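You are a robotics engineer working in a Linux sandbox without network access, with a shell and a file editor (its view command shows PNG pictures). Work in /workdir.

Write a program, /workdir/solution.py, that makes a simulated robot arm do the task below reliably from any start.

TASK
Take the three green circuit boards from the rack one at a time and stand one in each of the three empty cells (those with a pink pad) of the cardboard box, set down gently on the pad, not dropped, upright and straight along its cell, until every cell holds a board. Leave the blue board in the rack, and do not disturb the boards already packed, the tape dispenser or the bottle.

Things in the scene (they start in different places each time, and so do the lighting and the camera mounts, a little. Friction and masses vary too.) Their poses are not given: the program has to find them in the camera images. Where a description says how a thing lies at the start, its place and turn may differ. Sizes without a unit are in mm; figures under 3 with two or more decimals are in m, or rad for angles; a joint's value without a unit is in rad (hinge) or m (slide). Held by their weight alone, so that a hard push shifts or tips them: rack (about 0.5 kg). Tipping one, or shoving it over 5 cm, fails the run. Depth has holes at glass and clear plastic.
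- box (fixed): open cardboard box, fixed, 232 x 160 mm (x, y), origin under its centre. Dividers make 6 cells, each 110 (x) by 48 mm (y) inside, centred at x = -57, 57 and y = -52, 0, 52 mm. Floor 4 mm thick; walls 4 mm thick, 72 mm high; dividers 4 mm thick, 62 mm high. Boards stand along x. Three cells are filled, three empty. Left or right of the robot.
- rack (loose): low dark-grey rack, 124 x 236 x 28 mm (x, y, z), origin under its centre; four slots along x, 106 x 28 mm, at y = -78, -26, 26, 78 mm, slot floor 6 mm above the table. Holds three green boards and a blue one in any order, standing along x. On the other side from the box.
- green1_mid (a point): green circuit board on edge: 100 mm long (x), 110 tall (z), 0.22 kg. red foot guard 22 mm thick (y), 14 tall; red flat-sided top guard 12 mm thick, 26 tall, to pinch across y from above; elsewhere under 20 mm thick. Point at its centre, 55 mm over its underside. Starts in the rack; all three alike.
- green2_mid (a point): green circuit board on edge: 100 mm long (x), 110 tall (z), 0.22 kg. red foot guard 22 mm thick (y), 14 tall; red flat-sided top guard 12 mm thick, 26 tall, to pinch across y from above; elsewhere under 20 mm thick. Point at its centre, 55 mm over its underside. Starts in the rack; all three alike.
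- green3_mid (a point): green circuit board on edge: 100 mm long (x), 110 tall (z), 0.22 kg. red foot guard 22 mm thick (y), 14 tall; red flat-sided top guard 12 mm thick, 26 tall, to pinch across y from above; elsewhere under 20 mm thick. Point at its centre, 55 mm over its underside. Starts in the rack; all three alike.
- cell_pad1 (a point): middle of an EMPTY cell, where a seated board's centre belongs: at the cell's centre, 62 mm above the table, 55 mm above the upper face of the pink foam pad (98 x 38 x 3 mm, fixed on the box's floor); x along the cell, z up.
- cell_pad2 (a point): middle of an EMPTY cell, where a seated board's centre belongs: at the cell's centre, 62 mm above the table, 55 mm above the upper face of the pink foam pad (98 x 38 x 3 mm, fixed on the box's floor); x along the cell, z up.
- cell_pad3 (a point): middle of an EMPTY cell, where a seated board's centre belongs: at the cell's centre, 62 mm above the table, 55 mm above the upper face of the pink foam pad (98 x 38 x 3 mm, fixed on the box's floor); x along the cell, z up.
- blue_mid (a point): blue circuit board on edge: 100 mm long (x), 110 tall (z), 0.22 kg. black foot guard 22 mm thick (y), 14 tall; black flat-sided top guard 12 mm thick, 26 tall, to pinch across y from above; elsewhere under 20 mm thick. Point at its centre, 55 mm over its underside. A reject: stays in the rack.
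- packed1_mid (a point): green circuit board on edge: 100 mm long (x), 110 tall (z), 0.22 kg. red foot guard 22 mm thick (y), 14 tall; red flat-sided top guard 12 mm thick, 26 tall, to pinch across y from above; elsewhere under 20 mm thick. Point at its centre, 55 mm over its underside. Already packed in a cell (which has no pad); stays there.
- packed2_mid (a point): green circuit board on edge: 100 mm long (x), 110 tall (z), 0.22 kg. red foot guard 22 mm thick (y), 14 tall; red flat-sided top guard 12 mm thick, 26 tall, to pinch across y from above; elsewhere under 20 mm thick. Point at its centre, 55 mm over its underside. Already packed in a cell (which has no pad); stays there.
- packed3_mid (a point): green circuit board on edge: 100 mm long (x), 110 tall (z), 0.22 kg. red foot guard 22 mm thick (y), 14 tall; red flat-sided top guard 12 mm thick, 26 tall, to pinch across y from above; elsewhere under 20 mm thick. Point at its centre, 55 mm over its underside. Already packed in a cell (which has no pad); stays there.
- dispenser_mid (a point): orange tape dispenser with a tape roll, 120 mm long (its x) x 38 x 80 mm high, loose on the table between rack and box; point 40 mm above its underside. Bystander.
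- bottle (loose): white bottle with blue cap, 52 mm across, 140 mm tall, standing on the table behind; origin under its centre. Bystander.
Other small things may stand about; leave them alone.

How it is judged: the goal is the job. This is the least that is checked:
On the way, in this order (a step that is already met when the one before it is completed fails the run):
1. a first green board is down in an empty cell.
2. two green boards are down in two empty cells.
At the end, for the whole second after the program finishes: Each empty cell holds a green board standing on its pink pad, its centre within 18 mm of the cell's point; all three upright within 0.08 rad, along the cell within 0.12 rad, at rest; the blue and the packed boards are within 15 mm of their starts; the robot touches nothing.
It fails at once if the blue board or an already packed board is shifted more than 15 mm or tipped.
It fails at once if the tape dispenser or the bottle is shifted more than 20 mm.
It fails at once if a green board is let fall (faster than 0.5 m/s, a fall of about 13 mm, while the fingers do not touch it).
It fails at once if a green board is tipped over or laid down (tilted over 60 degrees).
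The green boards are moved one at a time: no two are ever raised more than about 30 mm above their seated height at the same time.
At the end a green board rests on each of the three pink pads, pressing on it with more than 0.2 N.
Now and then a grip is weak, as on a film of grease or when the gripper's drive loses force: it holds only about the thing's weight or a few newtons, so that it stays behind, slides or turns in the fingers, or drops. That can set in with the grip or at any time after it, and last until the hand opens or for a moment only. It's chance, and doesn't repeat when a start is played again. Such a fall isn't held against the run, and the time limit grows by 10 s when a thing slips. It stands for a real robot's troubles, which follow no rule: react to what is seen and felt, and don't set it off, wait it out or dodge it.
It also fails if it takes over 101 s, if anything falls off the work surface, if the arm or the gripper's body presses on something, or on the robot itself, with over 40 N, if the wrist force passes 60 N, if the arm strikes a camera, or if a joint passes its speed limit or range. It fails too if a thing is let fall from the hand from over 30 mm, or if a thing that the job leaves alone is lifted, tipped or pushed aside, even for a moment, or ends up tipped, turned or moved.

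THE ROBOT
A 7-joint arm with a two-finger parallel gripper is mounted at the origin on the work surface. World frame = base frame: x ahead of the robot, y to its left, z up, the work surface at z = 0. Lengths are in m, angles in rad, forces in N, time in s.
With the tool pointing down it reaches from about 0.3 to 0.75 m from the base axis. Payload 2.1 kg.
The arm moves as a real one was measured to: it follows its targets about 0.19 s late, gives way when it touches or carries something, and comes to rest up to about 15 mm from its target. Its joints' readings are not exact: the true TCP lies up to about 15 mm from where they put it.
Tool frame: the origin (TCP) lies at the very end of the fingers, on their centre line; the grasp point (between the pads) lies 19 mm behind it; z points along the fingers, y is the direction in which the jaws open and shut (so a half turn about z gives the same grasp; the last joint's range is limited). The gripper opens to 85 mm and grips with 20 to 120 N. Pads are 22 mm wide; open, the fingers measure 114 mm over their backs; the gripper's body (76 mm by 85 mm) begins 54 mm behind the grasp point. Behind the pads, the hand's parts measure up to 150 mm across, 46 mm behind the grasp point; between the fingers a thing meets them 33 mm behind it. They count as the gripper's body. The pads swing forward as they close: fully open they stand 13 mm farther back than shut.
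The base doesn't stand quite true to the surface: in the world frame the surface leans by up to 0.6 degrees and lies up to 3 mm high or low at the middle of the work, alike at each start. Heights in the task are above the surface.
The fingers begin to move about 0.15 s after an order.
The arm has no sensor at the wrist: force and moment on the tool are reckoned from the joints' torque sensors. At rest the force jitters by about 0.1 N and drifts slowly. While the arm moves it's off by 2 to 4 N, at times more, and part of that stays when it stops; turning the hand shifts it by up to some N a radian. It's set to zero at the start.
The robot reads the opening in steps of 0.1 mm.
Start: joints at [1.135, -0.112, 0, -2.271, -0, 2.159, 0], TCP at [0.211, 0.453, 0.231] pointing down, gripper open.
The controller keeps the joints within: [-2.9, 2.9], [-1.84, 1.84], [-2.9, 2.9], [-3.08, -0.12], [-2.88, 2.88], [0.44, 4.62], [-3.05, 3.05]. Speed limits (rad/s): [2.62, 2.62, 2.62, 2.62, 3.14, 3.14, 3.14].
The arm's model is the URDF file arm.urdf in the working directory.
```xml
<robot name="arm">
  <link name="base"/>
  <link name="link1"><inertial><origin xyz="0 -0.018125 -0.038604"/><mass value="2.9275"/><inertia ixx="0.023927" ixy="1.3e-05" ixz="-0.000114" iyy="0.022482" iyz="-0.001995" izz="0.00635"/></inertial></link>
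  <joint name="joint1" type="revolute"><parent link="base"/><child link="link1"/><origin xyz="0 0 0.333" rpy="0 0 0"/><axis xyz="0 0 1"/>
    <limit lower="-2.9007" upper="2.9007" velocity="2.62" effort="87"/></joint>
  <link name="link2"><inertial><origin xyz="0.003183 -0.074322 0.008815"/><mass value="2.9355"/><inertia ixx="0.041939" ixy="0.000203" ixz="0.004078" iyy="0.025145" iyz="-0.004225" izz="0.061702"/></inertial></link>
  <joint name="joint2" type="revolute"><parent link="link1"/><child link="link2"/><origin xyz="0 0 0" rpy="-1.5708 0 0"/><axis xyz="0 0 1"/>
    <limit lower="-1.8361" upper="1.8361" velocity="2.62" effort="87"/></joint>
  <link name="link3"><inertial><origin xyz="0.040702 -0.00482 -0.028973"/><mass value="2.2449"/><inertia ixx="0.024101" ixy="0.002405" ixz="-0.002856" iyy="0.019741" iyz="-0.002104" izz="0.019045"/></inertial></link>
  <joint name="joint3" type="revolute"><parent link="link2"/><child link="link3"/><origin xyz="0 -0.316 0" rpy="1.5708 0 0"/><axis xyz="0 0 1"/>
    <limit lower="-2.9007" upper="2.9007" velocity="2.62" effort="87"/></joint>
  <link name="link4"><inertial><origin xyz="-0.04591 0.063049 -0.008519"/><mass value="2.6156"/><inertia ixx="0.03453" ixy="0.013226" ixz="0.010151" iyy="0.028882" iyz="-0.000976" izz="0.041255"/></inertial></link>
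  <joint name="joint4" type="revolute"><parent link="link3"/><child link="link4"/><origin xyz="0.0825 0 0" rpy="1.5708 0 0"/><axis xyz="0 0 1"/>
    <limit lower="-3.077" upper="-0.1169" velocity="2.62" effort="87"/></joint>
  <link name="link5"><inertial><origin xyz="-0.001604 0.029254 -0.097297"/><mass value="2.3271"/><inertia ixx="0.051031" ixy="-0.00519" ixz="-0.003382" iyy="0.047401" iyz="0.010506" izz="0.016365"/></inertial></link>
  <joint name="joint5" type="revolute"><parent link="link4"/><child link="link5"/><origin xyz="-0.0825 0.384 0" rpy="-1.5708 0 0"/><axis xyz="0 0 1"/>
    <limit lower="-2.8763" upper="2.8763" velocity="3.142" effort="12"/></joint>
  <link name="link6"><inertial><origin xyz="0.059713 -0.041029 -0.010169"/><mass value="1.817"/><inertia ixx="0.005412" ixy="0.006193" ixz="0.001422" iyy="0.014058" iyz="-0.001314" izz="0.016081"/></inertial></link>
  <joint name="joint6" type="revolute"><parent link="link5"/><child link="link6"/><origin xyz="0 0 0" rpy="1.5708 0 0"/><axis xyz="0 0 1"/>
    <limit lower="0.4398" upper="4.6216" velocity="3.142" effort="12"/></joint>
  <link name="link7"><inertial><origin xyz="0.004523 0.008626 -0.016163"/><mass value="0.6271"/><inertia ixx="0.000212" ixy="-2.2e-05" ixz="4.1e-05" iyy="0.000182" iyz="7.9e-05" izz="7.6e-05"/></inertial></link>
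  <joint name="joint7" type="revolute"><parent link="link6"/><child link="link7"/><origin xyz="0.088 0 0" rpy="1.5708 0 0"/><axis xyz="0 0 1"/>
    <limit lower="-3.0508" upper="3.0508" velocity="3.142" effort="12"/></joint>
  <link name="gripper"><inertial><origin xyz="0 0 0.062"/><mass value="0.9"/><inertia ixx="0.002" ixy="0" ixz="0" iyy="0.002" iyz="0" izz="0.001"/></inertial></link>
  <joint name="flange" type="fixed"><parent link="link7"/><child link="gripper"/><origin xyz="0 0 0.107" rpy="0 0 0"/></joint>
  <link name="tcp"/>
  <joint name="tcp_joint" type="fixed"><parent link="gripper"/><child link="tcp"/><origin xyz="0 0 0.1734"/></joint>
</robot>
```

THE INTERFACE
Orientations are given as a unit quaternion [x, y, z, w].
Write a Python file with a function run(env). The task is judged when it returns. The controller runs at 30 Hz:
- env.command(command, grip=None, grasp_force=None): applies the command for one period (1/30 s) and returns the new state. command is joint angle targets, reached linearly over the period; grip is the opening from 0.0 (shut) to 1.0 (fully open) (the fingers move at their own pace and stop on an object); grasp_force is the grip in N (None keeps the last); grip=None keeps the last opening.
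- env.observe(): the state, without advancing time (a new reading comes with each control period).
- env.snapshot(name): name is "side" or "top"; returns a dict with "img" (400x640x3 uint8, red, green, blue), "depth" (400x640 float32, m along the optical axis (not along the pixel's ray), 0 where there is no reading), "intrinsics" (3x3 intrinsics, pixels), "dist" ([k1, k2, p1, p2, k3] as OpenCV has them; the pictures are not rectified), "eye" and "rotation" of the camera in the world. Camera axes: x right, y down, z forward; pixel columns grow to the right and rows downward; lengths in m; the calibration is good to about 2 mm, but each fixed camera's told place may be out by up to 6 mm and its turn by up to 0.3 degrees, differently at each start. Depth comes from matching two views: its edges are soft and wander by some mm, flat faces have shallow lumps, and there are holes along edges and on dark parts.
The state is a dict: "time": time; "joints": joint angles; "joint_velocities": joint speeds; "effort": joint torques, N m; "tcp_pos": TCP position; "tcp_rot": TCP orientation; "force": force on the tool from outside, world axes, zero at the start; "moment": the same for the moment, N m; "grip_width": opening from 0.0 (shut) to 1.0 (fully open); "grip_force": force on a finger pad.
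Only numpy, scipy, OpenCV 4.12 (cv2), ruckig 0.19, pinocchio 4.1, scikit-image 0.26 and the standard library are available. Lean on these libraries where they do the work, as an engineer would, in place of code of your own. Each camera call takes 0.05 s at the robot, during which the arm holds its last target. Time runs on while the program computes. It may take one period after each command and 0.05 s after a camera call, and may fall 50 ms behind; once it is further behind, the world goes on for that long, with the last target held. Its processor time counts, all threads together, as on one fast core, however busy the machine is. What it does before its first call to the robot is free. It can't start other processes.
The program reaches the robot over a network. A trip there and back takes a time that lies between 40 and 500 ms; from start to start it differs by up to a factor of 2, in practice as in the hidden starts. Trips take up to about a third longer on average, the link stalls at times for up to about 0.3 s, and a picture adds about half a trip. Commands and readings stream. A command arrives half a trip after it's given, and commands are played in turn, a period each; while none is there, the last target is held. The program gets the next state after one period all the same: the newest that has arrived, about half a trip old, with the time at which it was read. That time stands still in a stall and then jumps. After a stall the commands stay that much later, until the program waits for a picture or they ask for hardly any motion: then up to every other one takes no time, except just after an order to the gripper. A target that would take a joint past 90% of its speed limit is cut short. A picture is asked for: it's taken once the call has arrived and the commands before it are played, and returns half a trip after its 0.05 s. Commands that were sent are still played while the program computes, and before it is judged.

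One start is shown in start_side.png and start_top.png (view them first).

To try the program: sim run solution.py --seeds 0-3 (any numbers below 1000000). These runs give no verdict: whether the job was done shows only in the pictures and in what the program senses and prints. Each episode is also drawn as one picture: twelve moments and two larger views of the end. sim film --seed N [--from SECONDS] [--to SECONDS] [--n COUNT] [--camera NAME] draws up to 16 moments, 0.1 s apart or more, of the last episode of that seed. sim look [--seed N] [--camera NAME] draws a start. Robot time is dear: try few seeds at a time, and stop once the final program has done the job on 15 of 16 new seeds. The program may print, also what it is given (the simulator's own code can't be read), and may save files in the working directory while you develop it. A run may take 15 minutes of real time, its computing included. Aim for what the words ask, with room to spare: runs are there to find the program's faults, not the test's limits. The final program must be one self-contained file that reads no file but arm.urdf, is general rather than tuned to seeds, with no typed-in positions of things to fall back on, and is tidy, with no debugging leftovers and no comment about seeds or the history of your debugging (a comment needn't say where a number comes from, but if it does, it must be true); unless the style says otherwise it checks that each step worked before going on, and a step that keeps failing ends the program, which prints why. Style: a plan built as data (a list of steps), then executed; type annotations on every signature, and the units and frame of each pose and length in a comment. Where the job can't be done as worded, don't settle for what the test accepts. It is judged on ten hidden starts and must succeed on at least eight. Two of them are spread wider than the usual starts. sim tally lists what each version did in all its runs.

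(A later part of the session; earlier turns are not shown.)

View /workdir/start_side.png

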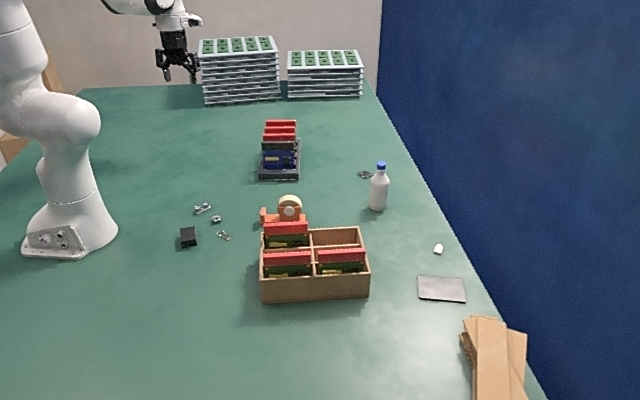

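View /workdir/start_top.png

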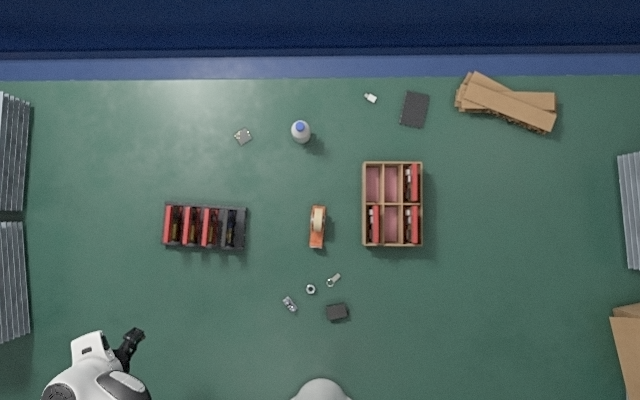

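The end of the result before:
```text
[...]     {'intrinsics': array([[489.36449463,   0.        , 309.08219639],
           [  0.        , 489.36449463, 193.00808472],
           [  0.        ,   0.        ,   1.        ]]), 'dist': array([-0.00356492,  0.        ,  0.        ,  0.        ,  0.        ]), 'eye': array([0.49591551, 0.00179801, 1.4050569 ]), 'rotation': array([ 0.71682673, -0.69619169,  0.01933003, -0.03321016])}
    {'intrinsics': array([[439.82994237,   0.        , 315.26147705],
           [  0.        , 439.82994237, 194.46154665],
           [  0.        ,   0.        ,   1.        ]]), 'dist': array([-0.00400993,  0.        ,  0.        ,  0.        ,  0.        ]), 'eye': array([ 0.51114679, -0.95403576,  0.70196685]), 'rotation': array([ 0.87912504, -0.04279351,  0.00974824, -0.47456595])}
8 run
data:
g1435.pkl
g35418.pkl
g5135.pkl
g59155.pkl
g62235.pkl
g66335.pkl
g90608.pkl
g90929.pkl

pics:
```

```bash
cd /workdir; i=0; for n in 66335 90929 5135 35418 1435 90608 62235 59155; do mv data/g$n.pkl data/s$i.pkl; i=$((i+1)); done
cat > v.py <<'E'
import pickle,cv2,numpy as np
from scipy.spatial.transform import Rotation as R
D=[pickle.load(open(f'data/s{i}.pkl','rb')) for i in range(8)]
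def cloud(s):
    v,u=np.mgrid[:400,:640]
    p=cv2.undistortPoints(np.stack([u,v],-1).reshape(-1,1,2).astype(float),s['intrinsics'],s['dist']).reshape(400,640,2)
    r=np.dstack([p,np.ones((400,640))])@R.from_quat(s['rotation']).as_matrix().T
    return s['eye']+r*s['depth'][...,None]
if __name__=='__main__':
    ims=[cv2.resize(d['top'][0]['img'][100:320,110:510],None,fx=2,fy=2,interpolation=cv2.INTER_CUBIC) for d in D]
    cv2.imwrite('pics/a.png',np.vstack([np.hstack(ims[i:i+2]) for i in range(0,8,2)])[...,::-1])
    s=D[0]['top'][0];z=cloud(s)[...,2]
    zz=cv2.applyColorMap(np.clip((z+.01)/.14*255,0,255).astype('u1'),cv2.COLORMAP_TURBO);zz[s['depth']==0]=0
    cv2.imwrite('pics/b.png',cv2.resize(np.vstack([s['img'][140:270,140:450,::-1],zz[140:270,140:450]]),None,fx=5,fy=5,interpolation=0))
    s=D[0]['side'][0];z=cloud(s)[...,2]
    zz=cv2.applyColorMap(np.clip((z+.01)/.14*255,0,255).astype('u1'),cv2.COLORMAP_TURBO);zz[s['depth']==0]=0
    cv2.imwrite('pics/c.png',cv2.resize(np.hstack([s['img'][100:320,230:400,::-1],zz[100:320,230:400]]),None,fx=5,fy=5,interpolation=0))
    a,b=D[0]['top'][:2]; m=(a['depth']>0)&(b['depth']>0); print(np.median(abs(a['depth']-b['depth'])[m]), (a['img'].astype(float)-b['img']).std())
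E
python v.py
```

View /workdir/pics/a.png

View /workdir/pics/b.png

View /workdir/pics/c.png

```text
0.0033956766 2.997513282722835
```

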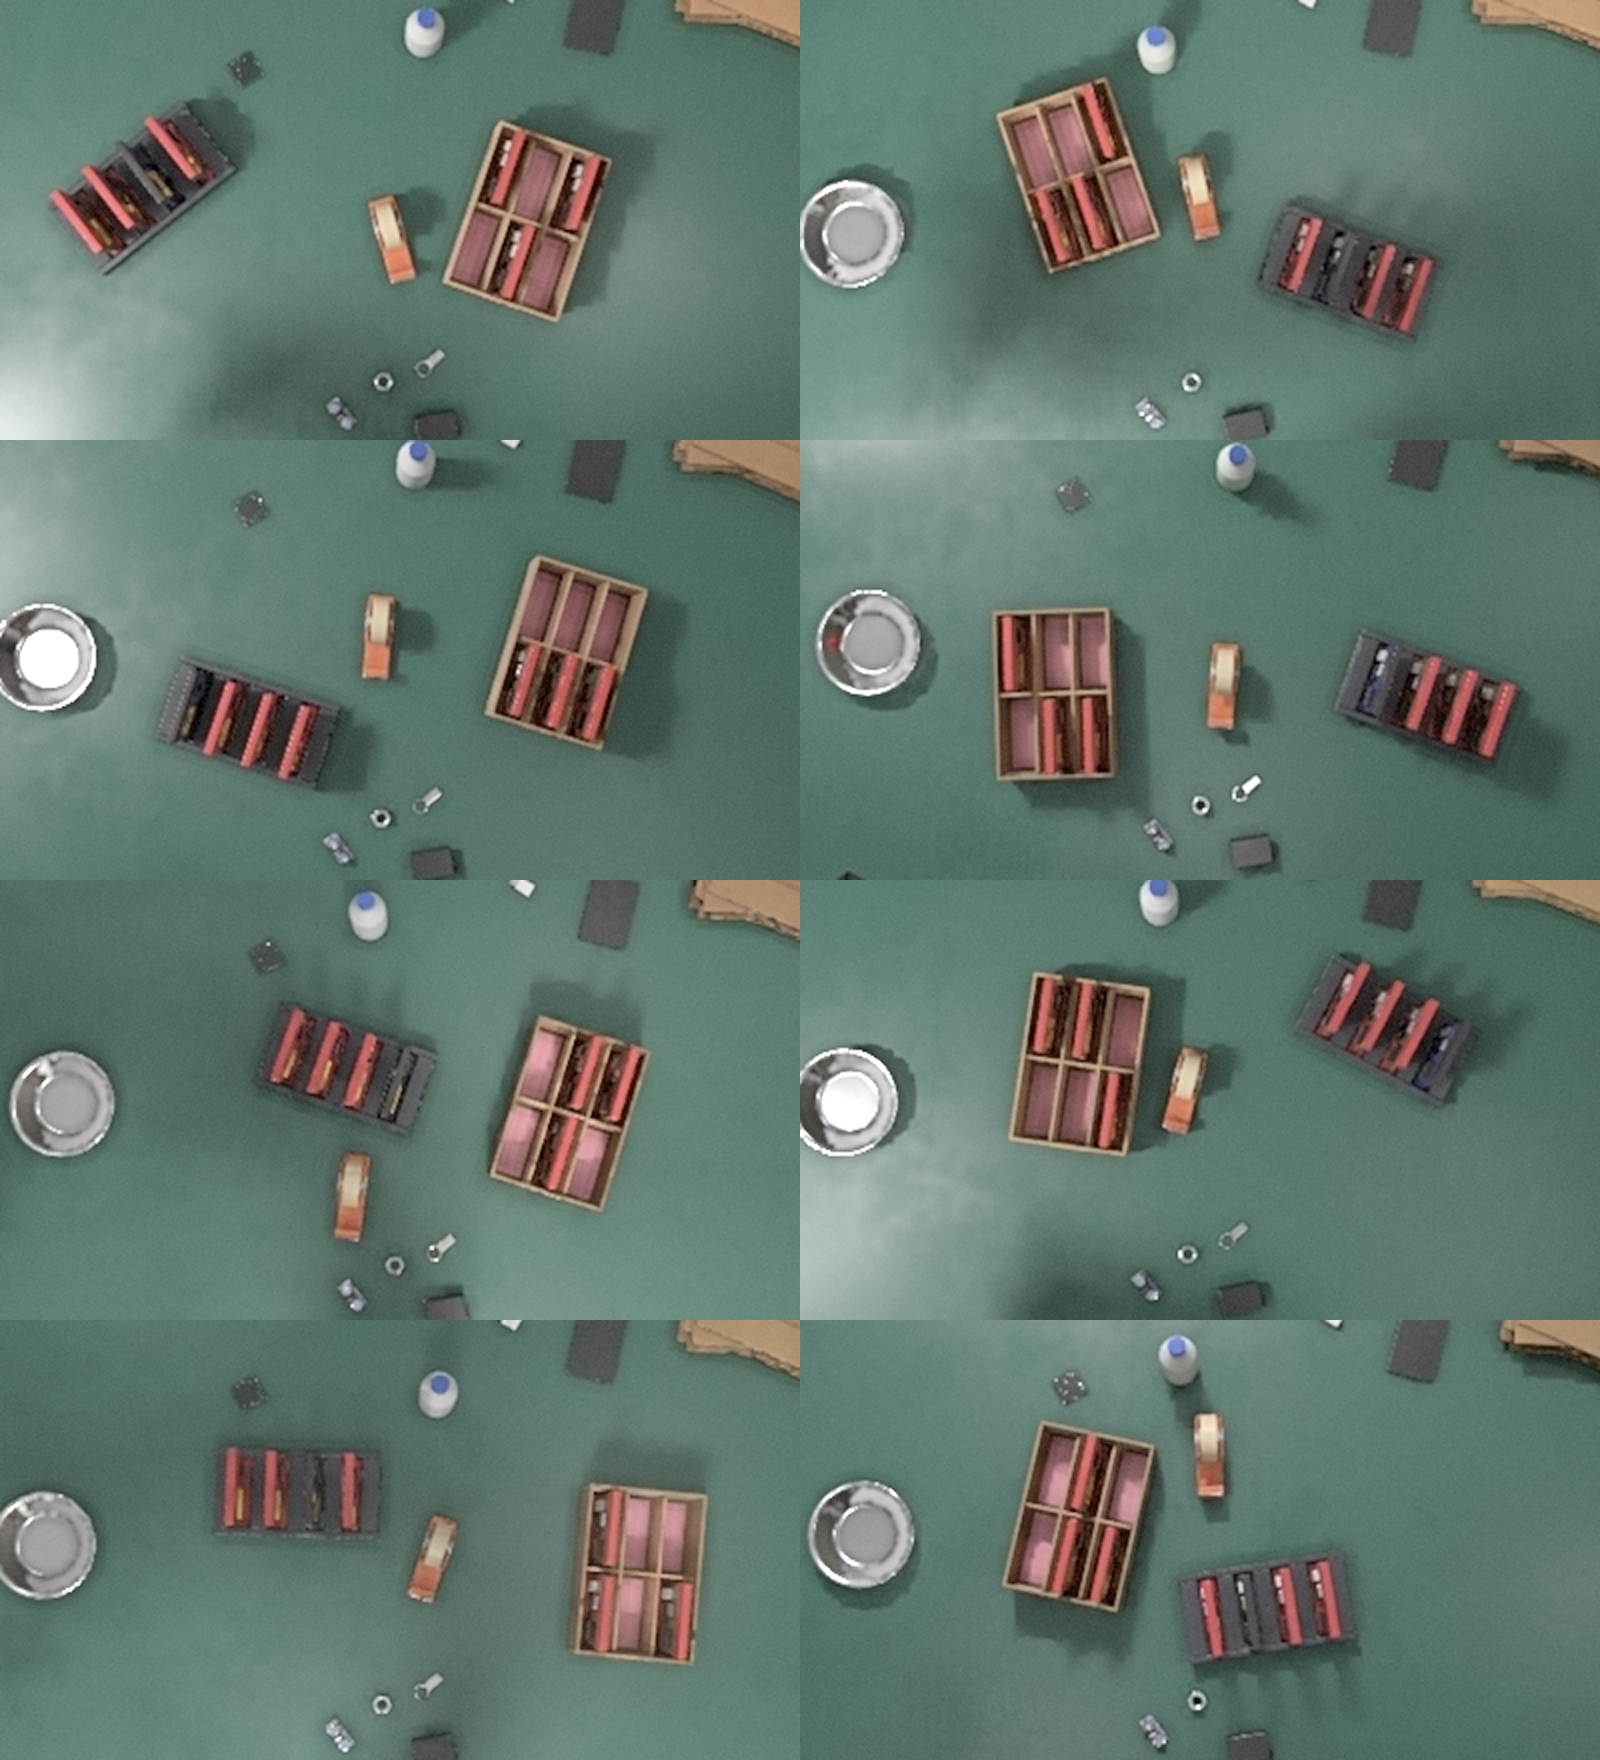

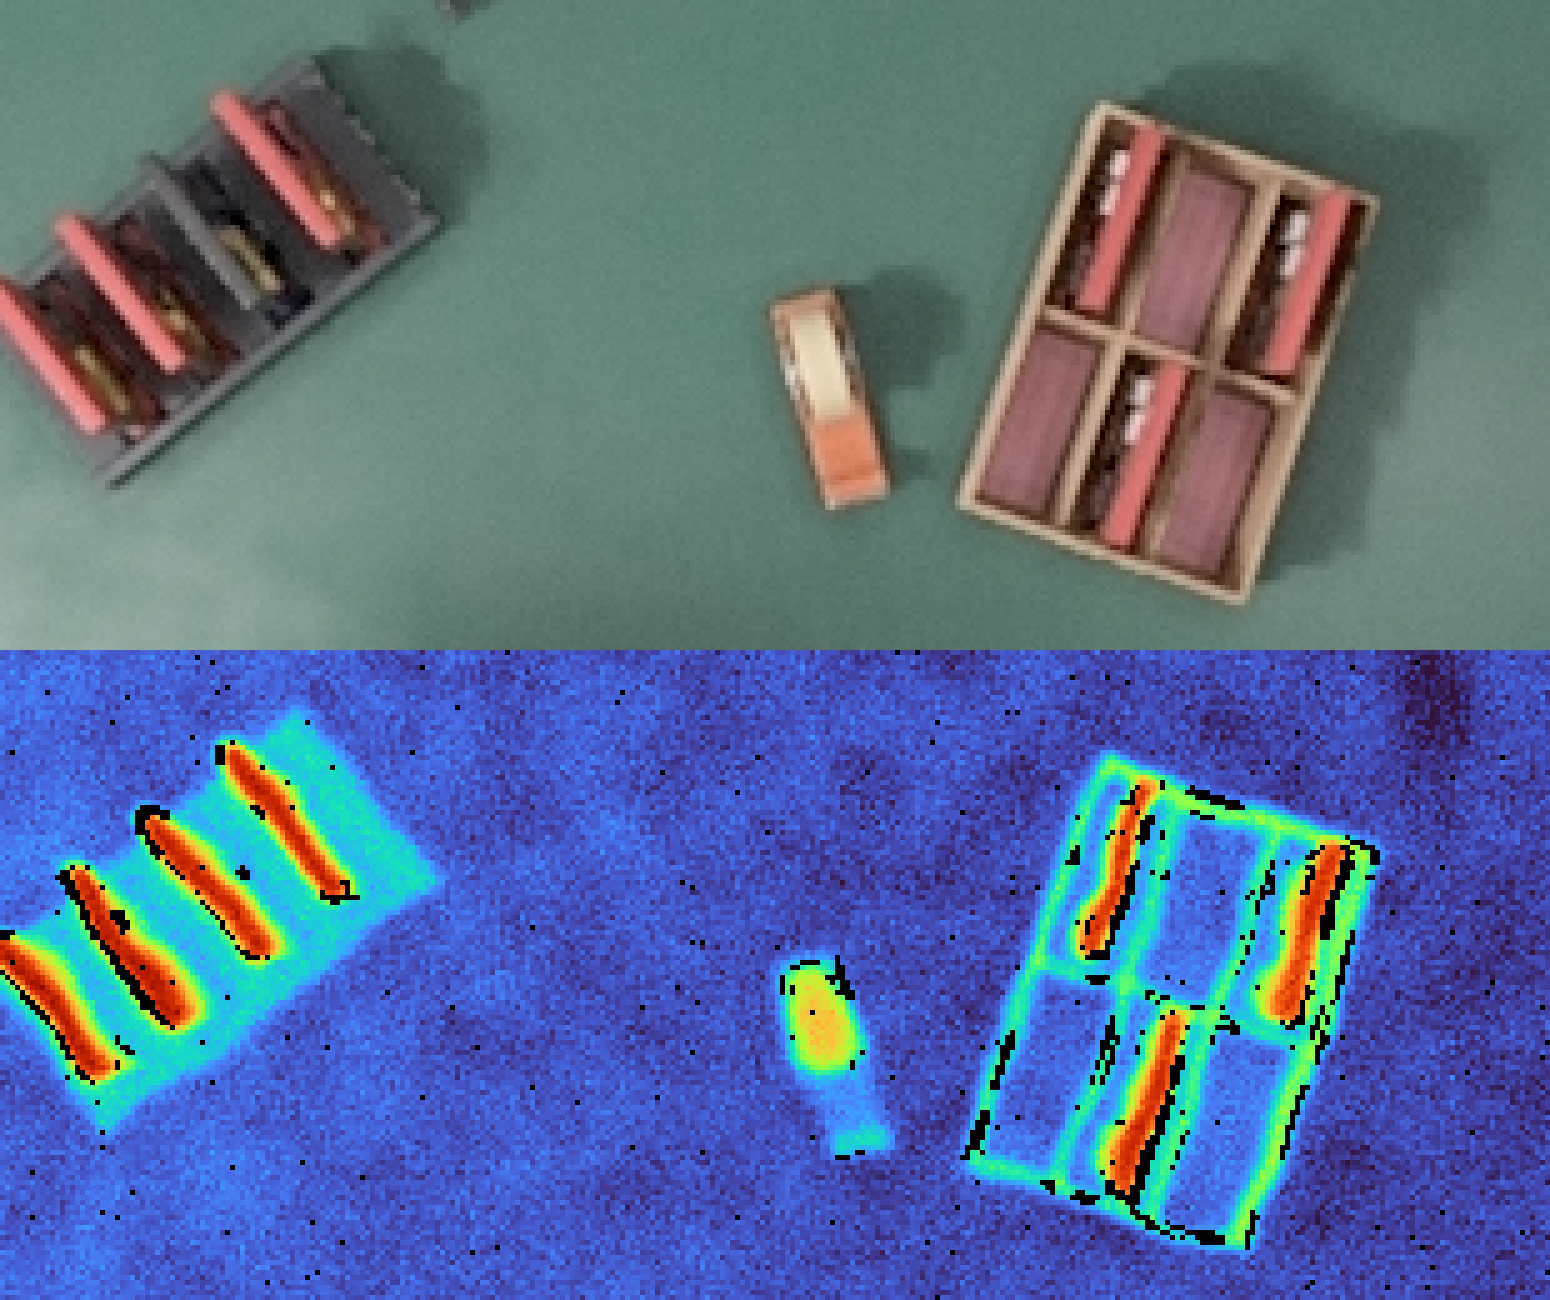

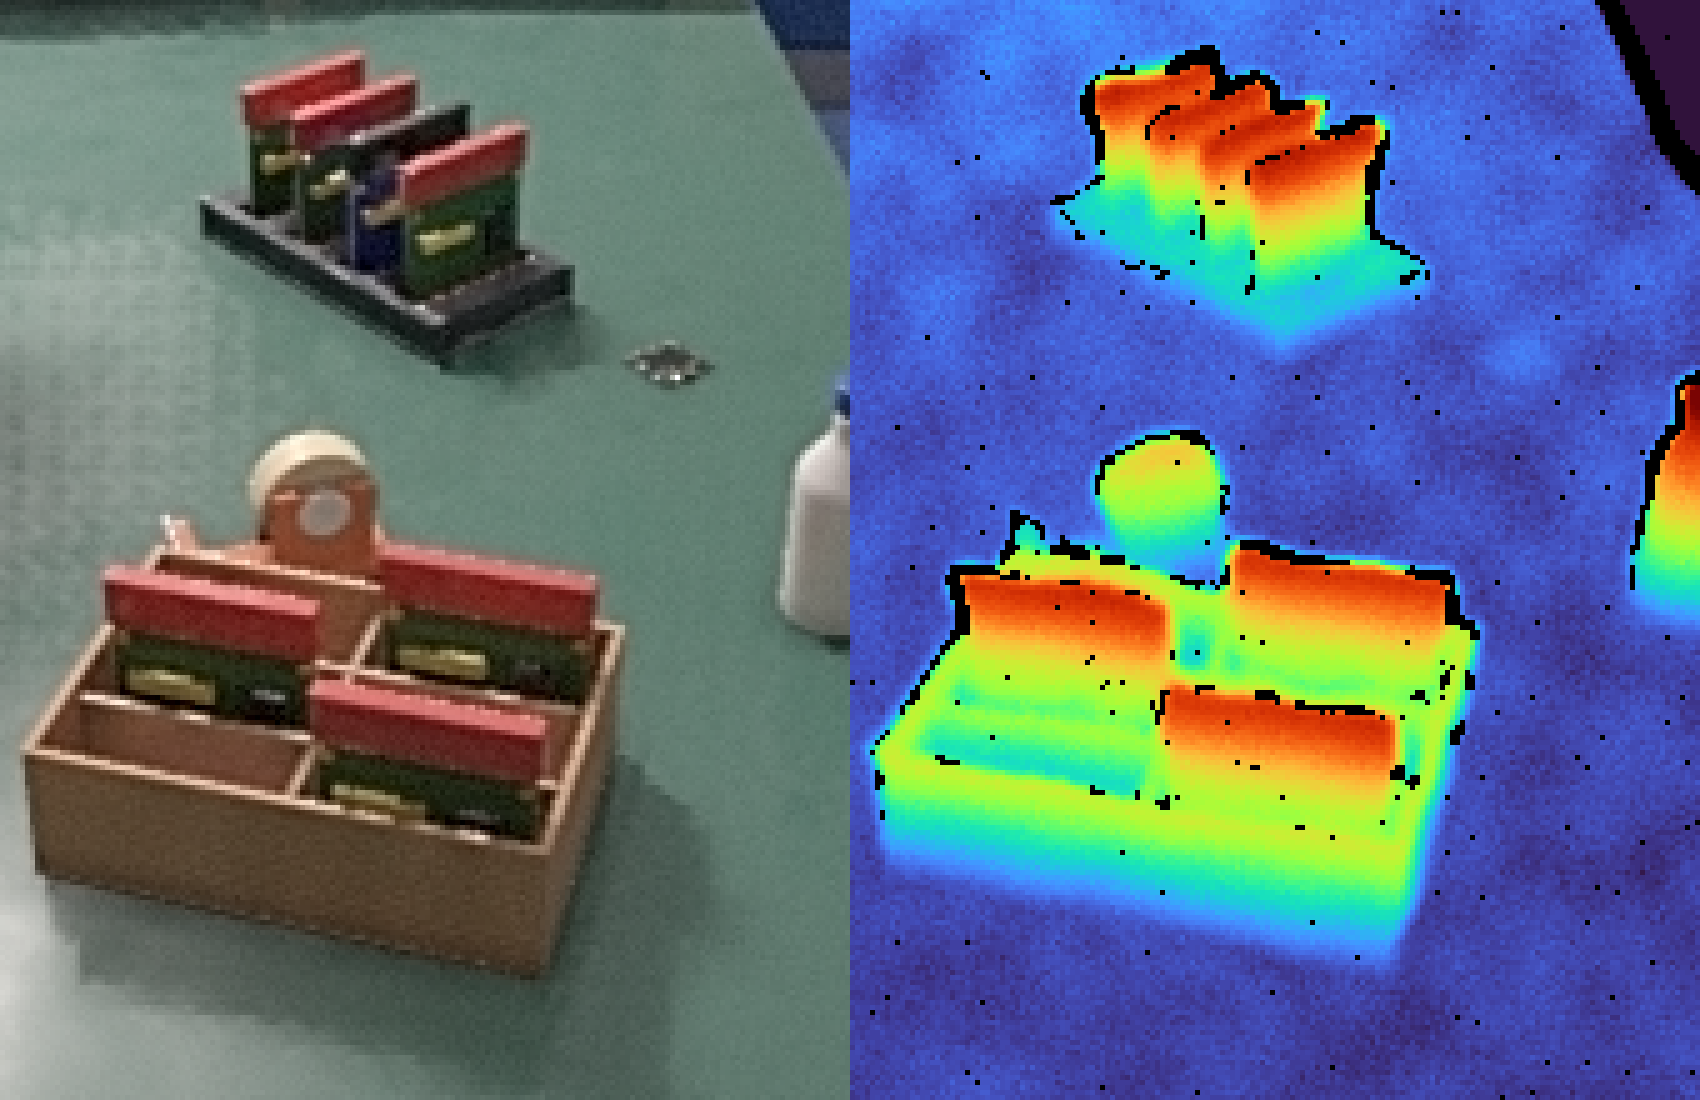

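```bash
cd /workdir; cat > ex1.py <<'E'
import pickle, numpy as np, pinocchio as pin
from scipy.spatial.transform import Rotation as R
m=pin.buildModelFromUrdf('arm.urdf');d=m.createData();F=m.getFrameId('tcp')
def ik(p,yaw,q):
    T=(R.from_euler('z',yaw)*R.from_euler('x',np.pi)).as_matrix();q=q.copy()
    for i in range(6):
        J=pin.computeFrameJacobian(m,d,q,F,pin.LOCAL_WORLD_ALIGNED);pin.framesForwardKinematics(m,d,q);M=d.oMf[F]
        e=np.r_[p-M.translation,pin.log3(T@M.rotation.T),-q[2]]
        q+=np.linalg.solve(np.vstack([J,np.eye(7)[2]]),e)
    return q
def run(env):
    s=env.observe();q=s['joints'];cur=np.r_[s['tcp_pos'],1.135];L=[];S=[]
    def snap(): S.append((env.observe(),env.snapshot('side'),env.snapshot('top')))
    def go(t,T,w,g):
        nonlocal q,cur
        t=np.array(t)
        for i in range(int((T+w)*30)):
            u=min(1,(i+1)/30/T);x=cur+(t-cur)*u**3*(10-15*u+6*u*u)
            q=ik(x[:3],x[3],q);L.append((x,q,env.command(q,g)))
        cur=t
    snap()
    go([.52,.3,.17,.6],2,1.5,.42);snap()
    go([.52,.3,.17,.6],.1,1,0);snap()
    go([.53,.3,.17,.6],2,.5,0);snap()
    go([.53,.31,.17,.6],2,.5,0);snap()
    go([.52,.3,.17,.6],2,.5,0);snap()
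    go([.52,.3,.27,.6],1,1,0);snap()
    go([.45,-.25,.27,-.3],2.5,1,0);snap()
    go([.45,-.25,.17,-.3],2.5,1,0);snap()
    go([.45,-.25,.17,-.3],.1,1,.42);snap()
    pickle.dump((L,S),open('data/ex1.pkl','wb'))
E
sim run ex1.py --seeds 0; python -c "import matplotlib; print('mpl')"
cat > v2.py <<'E'
from v import *
np.set_printoptions(precision=1,suppress=True,linewidth=200)
L,S=pickle.load(open('data/ex1.pkl','rb'))
for i,(x,q,s) in enumerate(L):
    if i%10==9:
        e=(R.from_quat(s['tcp_rot'])*(R.from_euler('z',x[3])*R.from_euler('x',np.pi)).inv()).as_rotvec()
        print(i,'%.2f'%s['time'],x[:3]*1e3,(s['tcp_pos']-x[:3])*1e3,e*1e3,(s['joints']-q)*1e3,s['force'])
rows=[]
for k in (1,2,8,9):
    st=S[k][0];row=[]
    for s in S[k][1:]:
        p=R.from_quat(s['rotation']).inv().apply(st['tcp_pos']-s['eye']);u,v=(s['intrinsics']@p/p[2])[:2].round().astype(int)
        im=s['img'][...,::-1].copy();im[v,u]=(0,255,255)
        zz=cv2.applyColorMap(np.clip((s['depth']-p[2]+.12)/.2*255,0,255).astype('u1'),cv2.COLORMAP_TURBO);zz[s['depth']==0]=0
        row+=[a[v-65:v+25,u-40:u+40] for a in(im,zz)]
    rows.append(np.hstack(row))
cv2.imwrite('pics/a.png',cv2.resize(np.vstack(rows),None,fx=5,fy=5,interpolation=0))
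E
python v2.py
```

View /workdir/pics/a.png

```text
seed 0: ran (27.72 s, 0.06 s of it while the program computed)
  peaks (forces smoothed over 0.04 s; joint_speed as a share of its limit): {'wrist_N': 2.38, 'joint_speed': 0.32}
seed 0 drawn, picture: /workdir/pics/film_9_0.png
1 run
9 0.70 [222.2 448.1 229.6] [-10.9   5.4   2.2] [ 0.9 -0.4 18.9] [24.5 -2.8 -0.1  2.6  0.  -4.4  5.5] [-0.2  0.   0.1]
19 1.03 [276.  421.3 218.8] [-51.5  25.6  12.3] [-0.1  0.2 82.5] [115.5 -24.8  -1.    5.7  -0.  -30.8  31.9] [-0.2  0.8  0.3]
29 1.37 [365.6 376.8 200.9] [-84.1  39.4  20.5] [ -4.4   3.7 129.2] [178.6 -86.8  -3.1 -44.6   0.  -47.9  46.3] [-0.3  0.9  0.2]
39 1.68 [455.2 332.2 183. ] [-90.8  34.1  19.1] [ -1.6   2.  135.2] [ 164.  -154.5   -6.6 -143.    -0.   -14.    22.2] [ 1.6  0.3 -0.9]
49 2.03 [509.  305.4 172.2] [-55.6  13.9  12.8] [-1.6  1.1 70.7] [  80.5 -123.7   -7.3 -133.6    0.     8.1    2.6] [ 3.5 -0.4 -1.2]
59 2.37 [520. 300. 170.] [-15.   -2.9   2.1] [-1.7 -0.1  8.2] [ 16.  -42.1  -7.3 -54.1   0.   11.2   0.7] [ 3.2 -1.7 -1.6]
69 2.68 [520. 300. 170.] [-3.4 -3.8 -1.4] [-0.8 -2.  -2.9] [  4.9 -12.4  -7.3 -22.3   0.   11.2   0.7] [ 3.5 -1.9 -1.1]
79 3.04 [520. 300. 170.] [-2.8 -3.4 -0.9] [-0.1 -3.2 -2.9] [  4.9 -12.   -7.3 -20.5   0.   11.2   0.7] [ 3.4 -1.8 -1.2]
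89 3.37 [520. 300. 170.] [-2.8 -3.4 -0.9] [-0.1 -3.2 -2.9] [  4.9 -12.   -7.3 -20.5   0.   11.2   0.7] [ 3.4 -2.  -1. ]
99 3.70 [520. 300. 170.] [-2.8 -3.4 -0.9] [-0.1 -3.2 -2.9] [  4.9 -12.   -7.3 -20.5   0.   11.2   0.7] [ 3.4 -1.7 -1.1]
109 4.40 [520. 300. 170.] [-2.8 -3.4 -0.9] [-0.1 -3.2 -2.9] [  4.9 -12.   -7.3 -20.5   0.   11.2   0.8] [ 3.3 -1.7 -1. ]
119 4.73 [520. 300. 170.] [-2.8 -3.4 -0.9] [-0.1 -3.2 -2.9] [  4.9 -12.   -7.3 -20.5   0.   11.2   0.7] [ 3.4 -1.8 -1.2]
129 5.07 [520. 300. 170.] [-2.8 -3.4 -0.9] [-0.1 -3.2 -2.9] [  4.9 -12.   -7.3 -20.5  -0.   11.2   0.7] [ 3.3 -1.8 -1.1]
139 5.77 [520. 300. 170.] [-2.8 -3.4 -0.9] [-0.1 -3.2 -2.9] [  4.9 -12.   -7.3 -20.5   0.   11.2   0.7] [ 3.4 -1.8 -1.2]
149 6.10 [520.6 300.  170. ] [-3.4 -3.4 -0.9] [-0.1 -3.2 -2.9] [  5.4 -13.4  -7.3 -22.5   0.   11.9   1.2] [ 3.4 -1.7 -1. ]
159 6.43 [522.6 300.  170. ] [-5.1 -3.2 -0.6] [ 0.3 -3.9 -2.9] [  7.1 -18.2  -7.3 -28.7   0.   14.    2.9] [ 3.4 -1.8 -1. ]
169 6.77 [525.6 300.  170. ] [-6.5 -2.3 -0.3] [ 1.1 -5.4 -2.9] [  9.5 -21.9  -7.3 -33.9   0.   17.3   5.4] [ 3.3 -1.7 -1.1]
179 7.09 [528.4 300.  170. ] [-6.2 -1.7 -0.5] [ 2.1 -7.2 -4.4] [ 10.2 -21.5  -7.3 -34.5   0.   20.3   7.6] [ 2.8 -1.3 -1.1]
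189 7.43 [529.8 300.  170. ] [-4.5 -1.4 -0.7] [ 3.1 -9.  -6.7] [  9.1 -18.   -7.3 -30.6  -0.   21.9   8.8] [ 3.3 -1.6 -1. ]
199 7.75 [530. 300. 170.] [-3.1 -1.1 -0.9] [ 3.5 -9.9 -7.5] [  8.4 -14.7  -7.3 -26.5   0.   22.2   8.9] [ 3.7 -1.2 -1.2]
209 8.11 [530. 300. 170.] [-2.8 -1.  -0.9] [  3.6 -10.1  -7.6] [  8.4 -13.8  -7.3 -25.4   0.   22.1   8.9] [ 3.9 -1.2 -1.1]
219 8.88 [530.  300.1 170. ] [-2.7 -1.1 -0.9] [  3.7 -10.1  -7.6] [  8.2 -14.   -7.3 -25.7   0.   22.2   8.7] [ 3.8 -1.3 -1.2]
229 9.22 [530.  301.4 170. ] [-2.6 -2.4 -0.9] [  3.7 -10.2  -7.6] [  6.3 -15.6  -7.3 -27.9   0.   23.1   6.9] [ 3.7 -1.4 -1. ]
239 9.54 [530.  304.1 170. ] [-2.1 -4.6 -0.9] [  4.  -10.8  -7.6] [  2.6 -17.8  -7.2 -31.2   0.   24.8   3.1] [ 3.8 -1.4 -1.1]
249 9.88 [530.  307.1 170. ] [-1.1 -6.7 -0.9] [  4.7 -11.6  -7. ] [ -1.8 -18.9  -6.6 -33.3   0.   26.8  -1.2] [ 3.8 -1.9 -0.9]
259 10.22 [530.  309.3 170. ] [-0.5 -6.2 -1. ] [  6.1 -12.3  -3.8] [ -4.8 -17.8  -3.4 -32.3   0.   28.2  -4.2] [ 3.9 -1.9 -0.5]
269 10.56 [530. 310. 170.] [ 0.  -5.1 -1.1] [  7.  -12.9  -1.9] [ -5.7 -15.4  -1.5 -29.4   0.   28.6  -5.2] [ 3.8 -1.9 -0.3]
279 10.87 [530. 310. 170.] [ 0.2 -4.4 -1.2] [  7.1 -13.   -1. ] [ -5.  -14.   -1.3 -27.6  -0.   28.4  -5.2] [ 4.  -1.9 -0.2]
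289 11.60 [530. 310. 170.] [ 0.2 -4.3 -1.2] [  7.1 -13.   -1. ] [ -5.  -13.9  -1.3 -27.3  -0.   28.3  -5.2] [ 3.8 -2.  -0.3]
299 11.93 [529.4 309.4 170. ] [ 0.8 -3.8 -1.2] [  7.1 -13.   -1. ] [ -4.6 -11.7  -1.3 -24.1   0.   27.2  -4.9] [ 3.7 -2.  -0.2]
309 12.24 [527.4 307.4 170. ] [ 2.8 -1.7 -1.2] [  7.  -12.8  -0.9] [ -3.4  -3.8  -1.3 -12.6  -0.   23.4  -3.7] [ 3.9 -1.9 -0.3]
319 12.60 [524.4 304.4 170. ] [ 5.6  1.2 -1.3] [  6.6 -12.2  -0.9] [-1.6  7.7 -1.3  4.1  0.  17.4 -1.9] [ 4.2 -1.9 -0.2]
329 12.93 [521.6 301.6 170. ] [ 8.2  3.8 -1.3] [  6.2 -11.4  -1. ] [ 0.  18.1 -1.3 19.2  0.  11.8 -0.3] [ 4.1 -1.7 -0.2]
339 13.26 [520.2 300.2 170. ] [ 8.3  4.5 -2.8] [ 4.6 -8.6 -1. ] [ 0.9 23.6 -1.3 24.   0.   9.3  0.6] [ 4.2 -1.8 -0.2]
349 13.59 [520. 300. 170.] [ 7.5  4.1 -3.9] [ 3.2 -6.3 -1. ] [ 1.  24.2 -1.3 22.3  0.   9.   0.7] [ 3.8 -1.6 -0. ]
359 13.91 [520. 300. 170.] [ 7.4  4.  -4.1] [ 3.1 -6.1 -1. ] [ 1.  24.2 -1.3 22.1  0.   9.   0.7] [ 3.8 -1.6  0.1]
369 14.65 [520.  300.  178.7] [  7.4   4.  -12.7] [ 3.1 -6.1 -1. ] [ 1.  35.4 -1.3 13.8  0.  28.5  0.8] [ 3.8 -1.7 -0. ]
379 14.97 [520.  300.  232.4] [  6.1   3.3 -59.5] [ 2.9 -5.6 -0.9] [  1.1  81.1  -1.3 -49.9   0.  137.3   0.7] [ 3.6 -1.8 -1.5]
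389 15.31 [520.  300.  269.1] [  4.2   2.2 -38.9] [ 3.9 -7.2 -1. ] [  1.   39.   -1.3 -51.5   0.   98.8   0.7] [ 3.8 -2.5 -0.2]
399 15.63 [520. 300. 270.] [ 3.1  1.6 -3.1] [  7.4 -13.2  -1. ] [  1.    0.8  -1.3 -10.5  -0.   26.5   0.7] [ 3.8 -2.3 -0.4]
409 15.98 [520. 300. 270.] [ 2.6  1.3 -3. ] [  6.2 -11.2  -1. ] [ 1.   0.6 -1.3 -9.9 -0.  23.4  0.7] [ 4.  -1.8 -1.1]
419 16.32 [520. 300. 270.] [ 2.6  1.3 -3. ] [  6.2 -11.1  -1. ] [ 1.   0.7 -1.3 -9.9 -0.  23.3  0.8] [ 3.8 -1.9 -1. ]
429 17.04 [519.5 296.1 270. ] [ 3.   5.1 -3. ] [  6.1 -11.1   5.3] [ 6.2  7.8 -1.3 -0.4  0.  20.9 -0.4] [ 3.8 -2.  -0.9]
439 17.39 [514.4 255.8 270. ] [10.  41.2 -3.2] [ 4.8 -9.6 63.7] [55.3 78.6 -1.3 91.7  0.  -2.2 -9.8] [ 4.  -1.8 -0.7]
449 17.71 [502.4 162.  270. ] [23.7 91.2 -5.8] [ -2.3   5.1 150.3] [139.4 175.   -2.8 201.7   0.  -32.4 -13.7] [ 3.5 -0.5 -1.2]
459 18.05 [485.9  31.9 270. ] [ 29.3 113.4  -2.9] [ -4.2  23.9 189.6] [216.1 165.   -6.7 183.6   0.  -42.8  19.8] [ 6.1 -1.9  0.3]
469 18.38 [ 469.1 -100.1  270. ] [ 26.1 112.   -1.5] [  3.   24.1 178.5] [243.6  67.1  -9.6  73.    0.  -30.1  55.6] [ 5.9 -4.8 -0.1]
479 18.73 [ 456.5 -198.7  270. ] [16.2 92.4 -1.2] [  7.7  17.  148.6] [202.  -25.  -13.2 -25.9   0.  -17.5  40.4] [ 5.8 -5.6 -1.5]
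489 19.05 [ 450.7 -244.3  270. ] [ 0.5 53.8 -0.6] [ 4.9  5.  75.4] [110.  -62.8 -13.3 -68.9  -0.   -0.5  21.5] [ 7.4 -8.8 -0.7]
499 19.38 [ 450. -250.  270.] [-6.5 10.7 -0.9] [3.4 2.6 1.9] [ 25.2 -28.6 -13.2 -33.5   0.    0.9  10.2] [ 5.6 -8.4 -1.2]
509 19.72 [ 450. -250.  270.] [-4.3  3.9 -2.1] [ 3.7  3.6 -7.8] [ 15.1 -11.5 -12.7 -17.3   0.    0.9  10.2] [ 6.6 -7.7 -0.2]
519 20.02 [ 450. -250.  270.] [-3.9  4.1 -1.9] [ 3.3  3.1 -7. ] [ 15.1 -11.3 -12.  -16.6   0.    0.9  10.2] [ 6.5 -7.7 -0.3]
529 20.73 [ 450. -250.  270.] [-3.9  4.1 -1.8] [ 3.3  3.1 -7. ] [ 15.1 -11.3 -12.  -16.5  -0.    0.9  10.2] [ 6.6 -7.5 -0.3]
539 21.07 [ 450.  -250.   266.8] [-3.9  4.1  1.3] [ 3.4  3.2 -7. ] [ 15.1 -14.  -12.  -11.2   0.   -7.1  10.2] [ 6.6 -7.6 -0.5]
549 21.42 [ 450.  -250.   254.6] [-3.7  4.  11.3] [ 4.7  5.7 -7. ] [ 15.1 -20.3 -12.    8.9   0.  -36.4  10.2] [ 6.6 -7.4  0.3]
559 21.74 [ 450.  -250.   233.6] [-0.4  2.2 22. ] [ 4.8  6.5 -7. ] [ 15.1 -20.6 -12.   37.5   0.  -66.2  10.2] [ 6.9 -7.4 -0.3]
569 22.06 [ 450.  -250.   208.9] [ 0.5  1.6 25.7] [ 5.2  7.8 -7.1] [ 15.1 -25.1 -12.   43.4   0.  -77.9  10.2] [ 6.4 -7.7  0.3]
579 22.41 [ 450.  -250.   187.2] [ 0.2  1.8 21.8] [ 5.5  9.2 -7.1] [ 15.1 -24.6 -12.   34.6   0.  -69.9  10.2] [ 6.8 -7.6 -0.6]
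589 22.73 [ 450.  -250.   173.9] [ 0.6  1.5 23.1] [ 4.5  7.7 -7.1] [ 15.1 -28.7 -12.   33.5  -0.  -71.1  10.2] [ 6.8 -8.1 -0.4]
599 23.07 [ 450.  -250.   170.1] [0.2 1.7 9.1] [ 5.   9.3 -7.1] [ 15.1  -9.2 -12.   17.8   0.  -37.6  10.2] [ 6.8 -9.1  0.2]
609 23.41 [ 450. -250.  170.] [0.5 1.5 2.5] [ 5.2  9.9 -7.1] [ 15.1   2.3 -11.9  13.   -0.  -21.9  10.2] [ 6.3 -8.4 -0. ]
619 23.73 [ 450. -250.  170.] [0.5 1.5 2.2] [ 5.1  9.7 -7.1] [ 15.1   2.9 -12.   12.7   0.  -20.8  10.2] [ 6.3 -8.5  0.1]
629 24.06 [ 450. -250.  170.] [0.6 1.5 2.2] [ 5.   9.6 -7.1] [ 15.1   2.8 -11.9  12.8  -0.  -20.8  10.2] [ 6.3 -8.5  0. ]
639 24.93 [ 450. -250.  170.] [0.6 1.5 2.2] [ 5.   9.6 -7.1] [ 15.1   2.9 -11.9  12.8   0.  -20.8  10.2] [ 6.3 -8.4  0.1]
649 25.28 [ 450. -250.  170.] [0.6 1.5 2.2] [ 5.   9.6 -7.1] [ 15.1   2.9 -12.   12.8   0.  -20.7  10.2] [ 6.3 -8.6  0.1]
659 25.61 [ 450. -250.  170.] [0.6 1.5 2.2] [ 5.   9.6 -7.1] [ 15.1   2.9 -12.   12.8   0.  -20.7  10.2] [ 6.4 -8.5  0.1]
Traceback (most recent call last):
  File "<string>", line 1, in <module>
    import matplotlib; print('mpl')
    ^^^^^^^^^^^^^^^^^
ModuleNotFoundError: No module named 'matplotlib'
```

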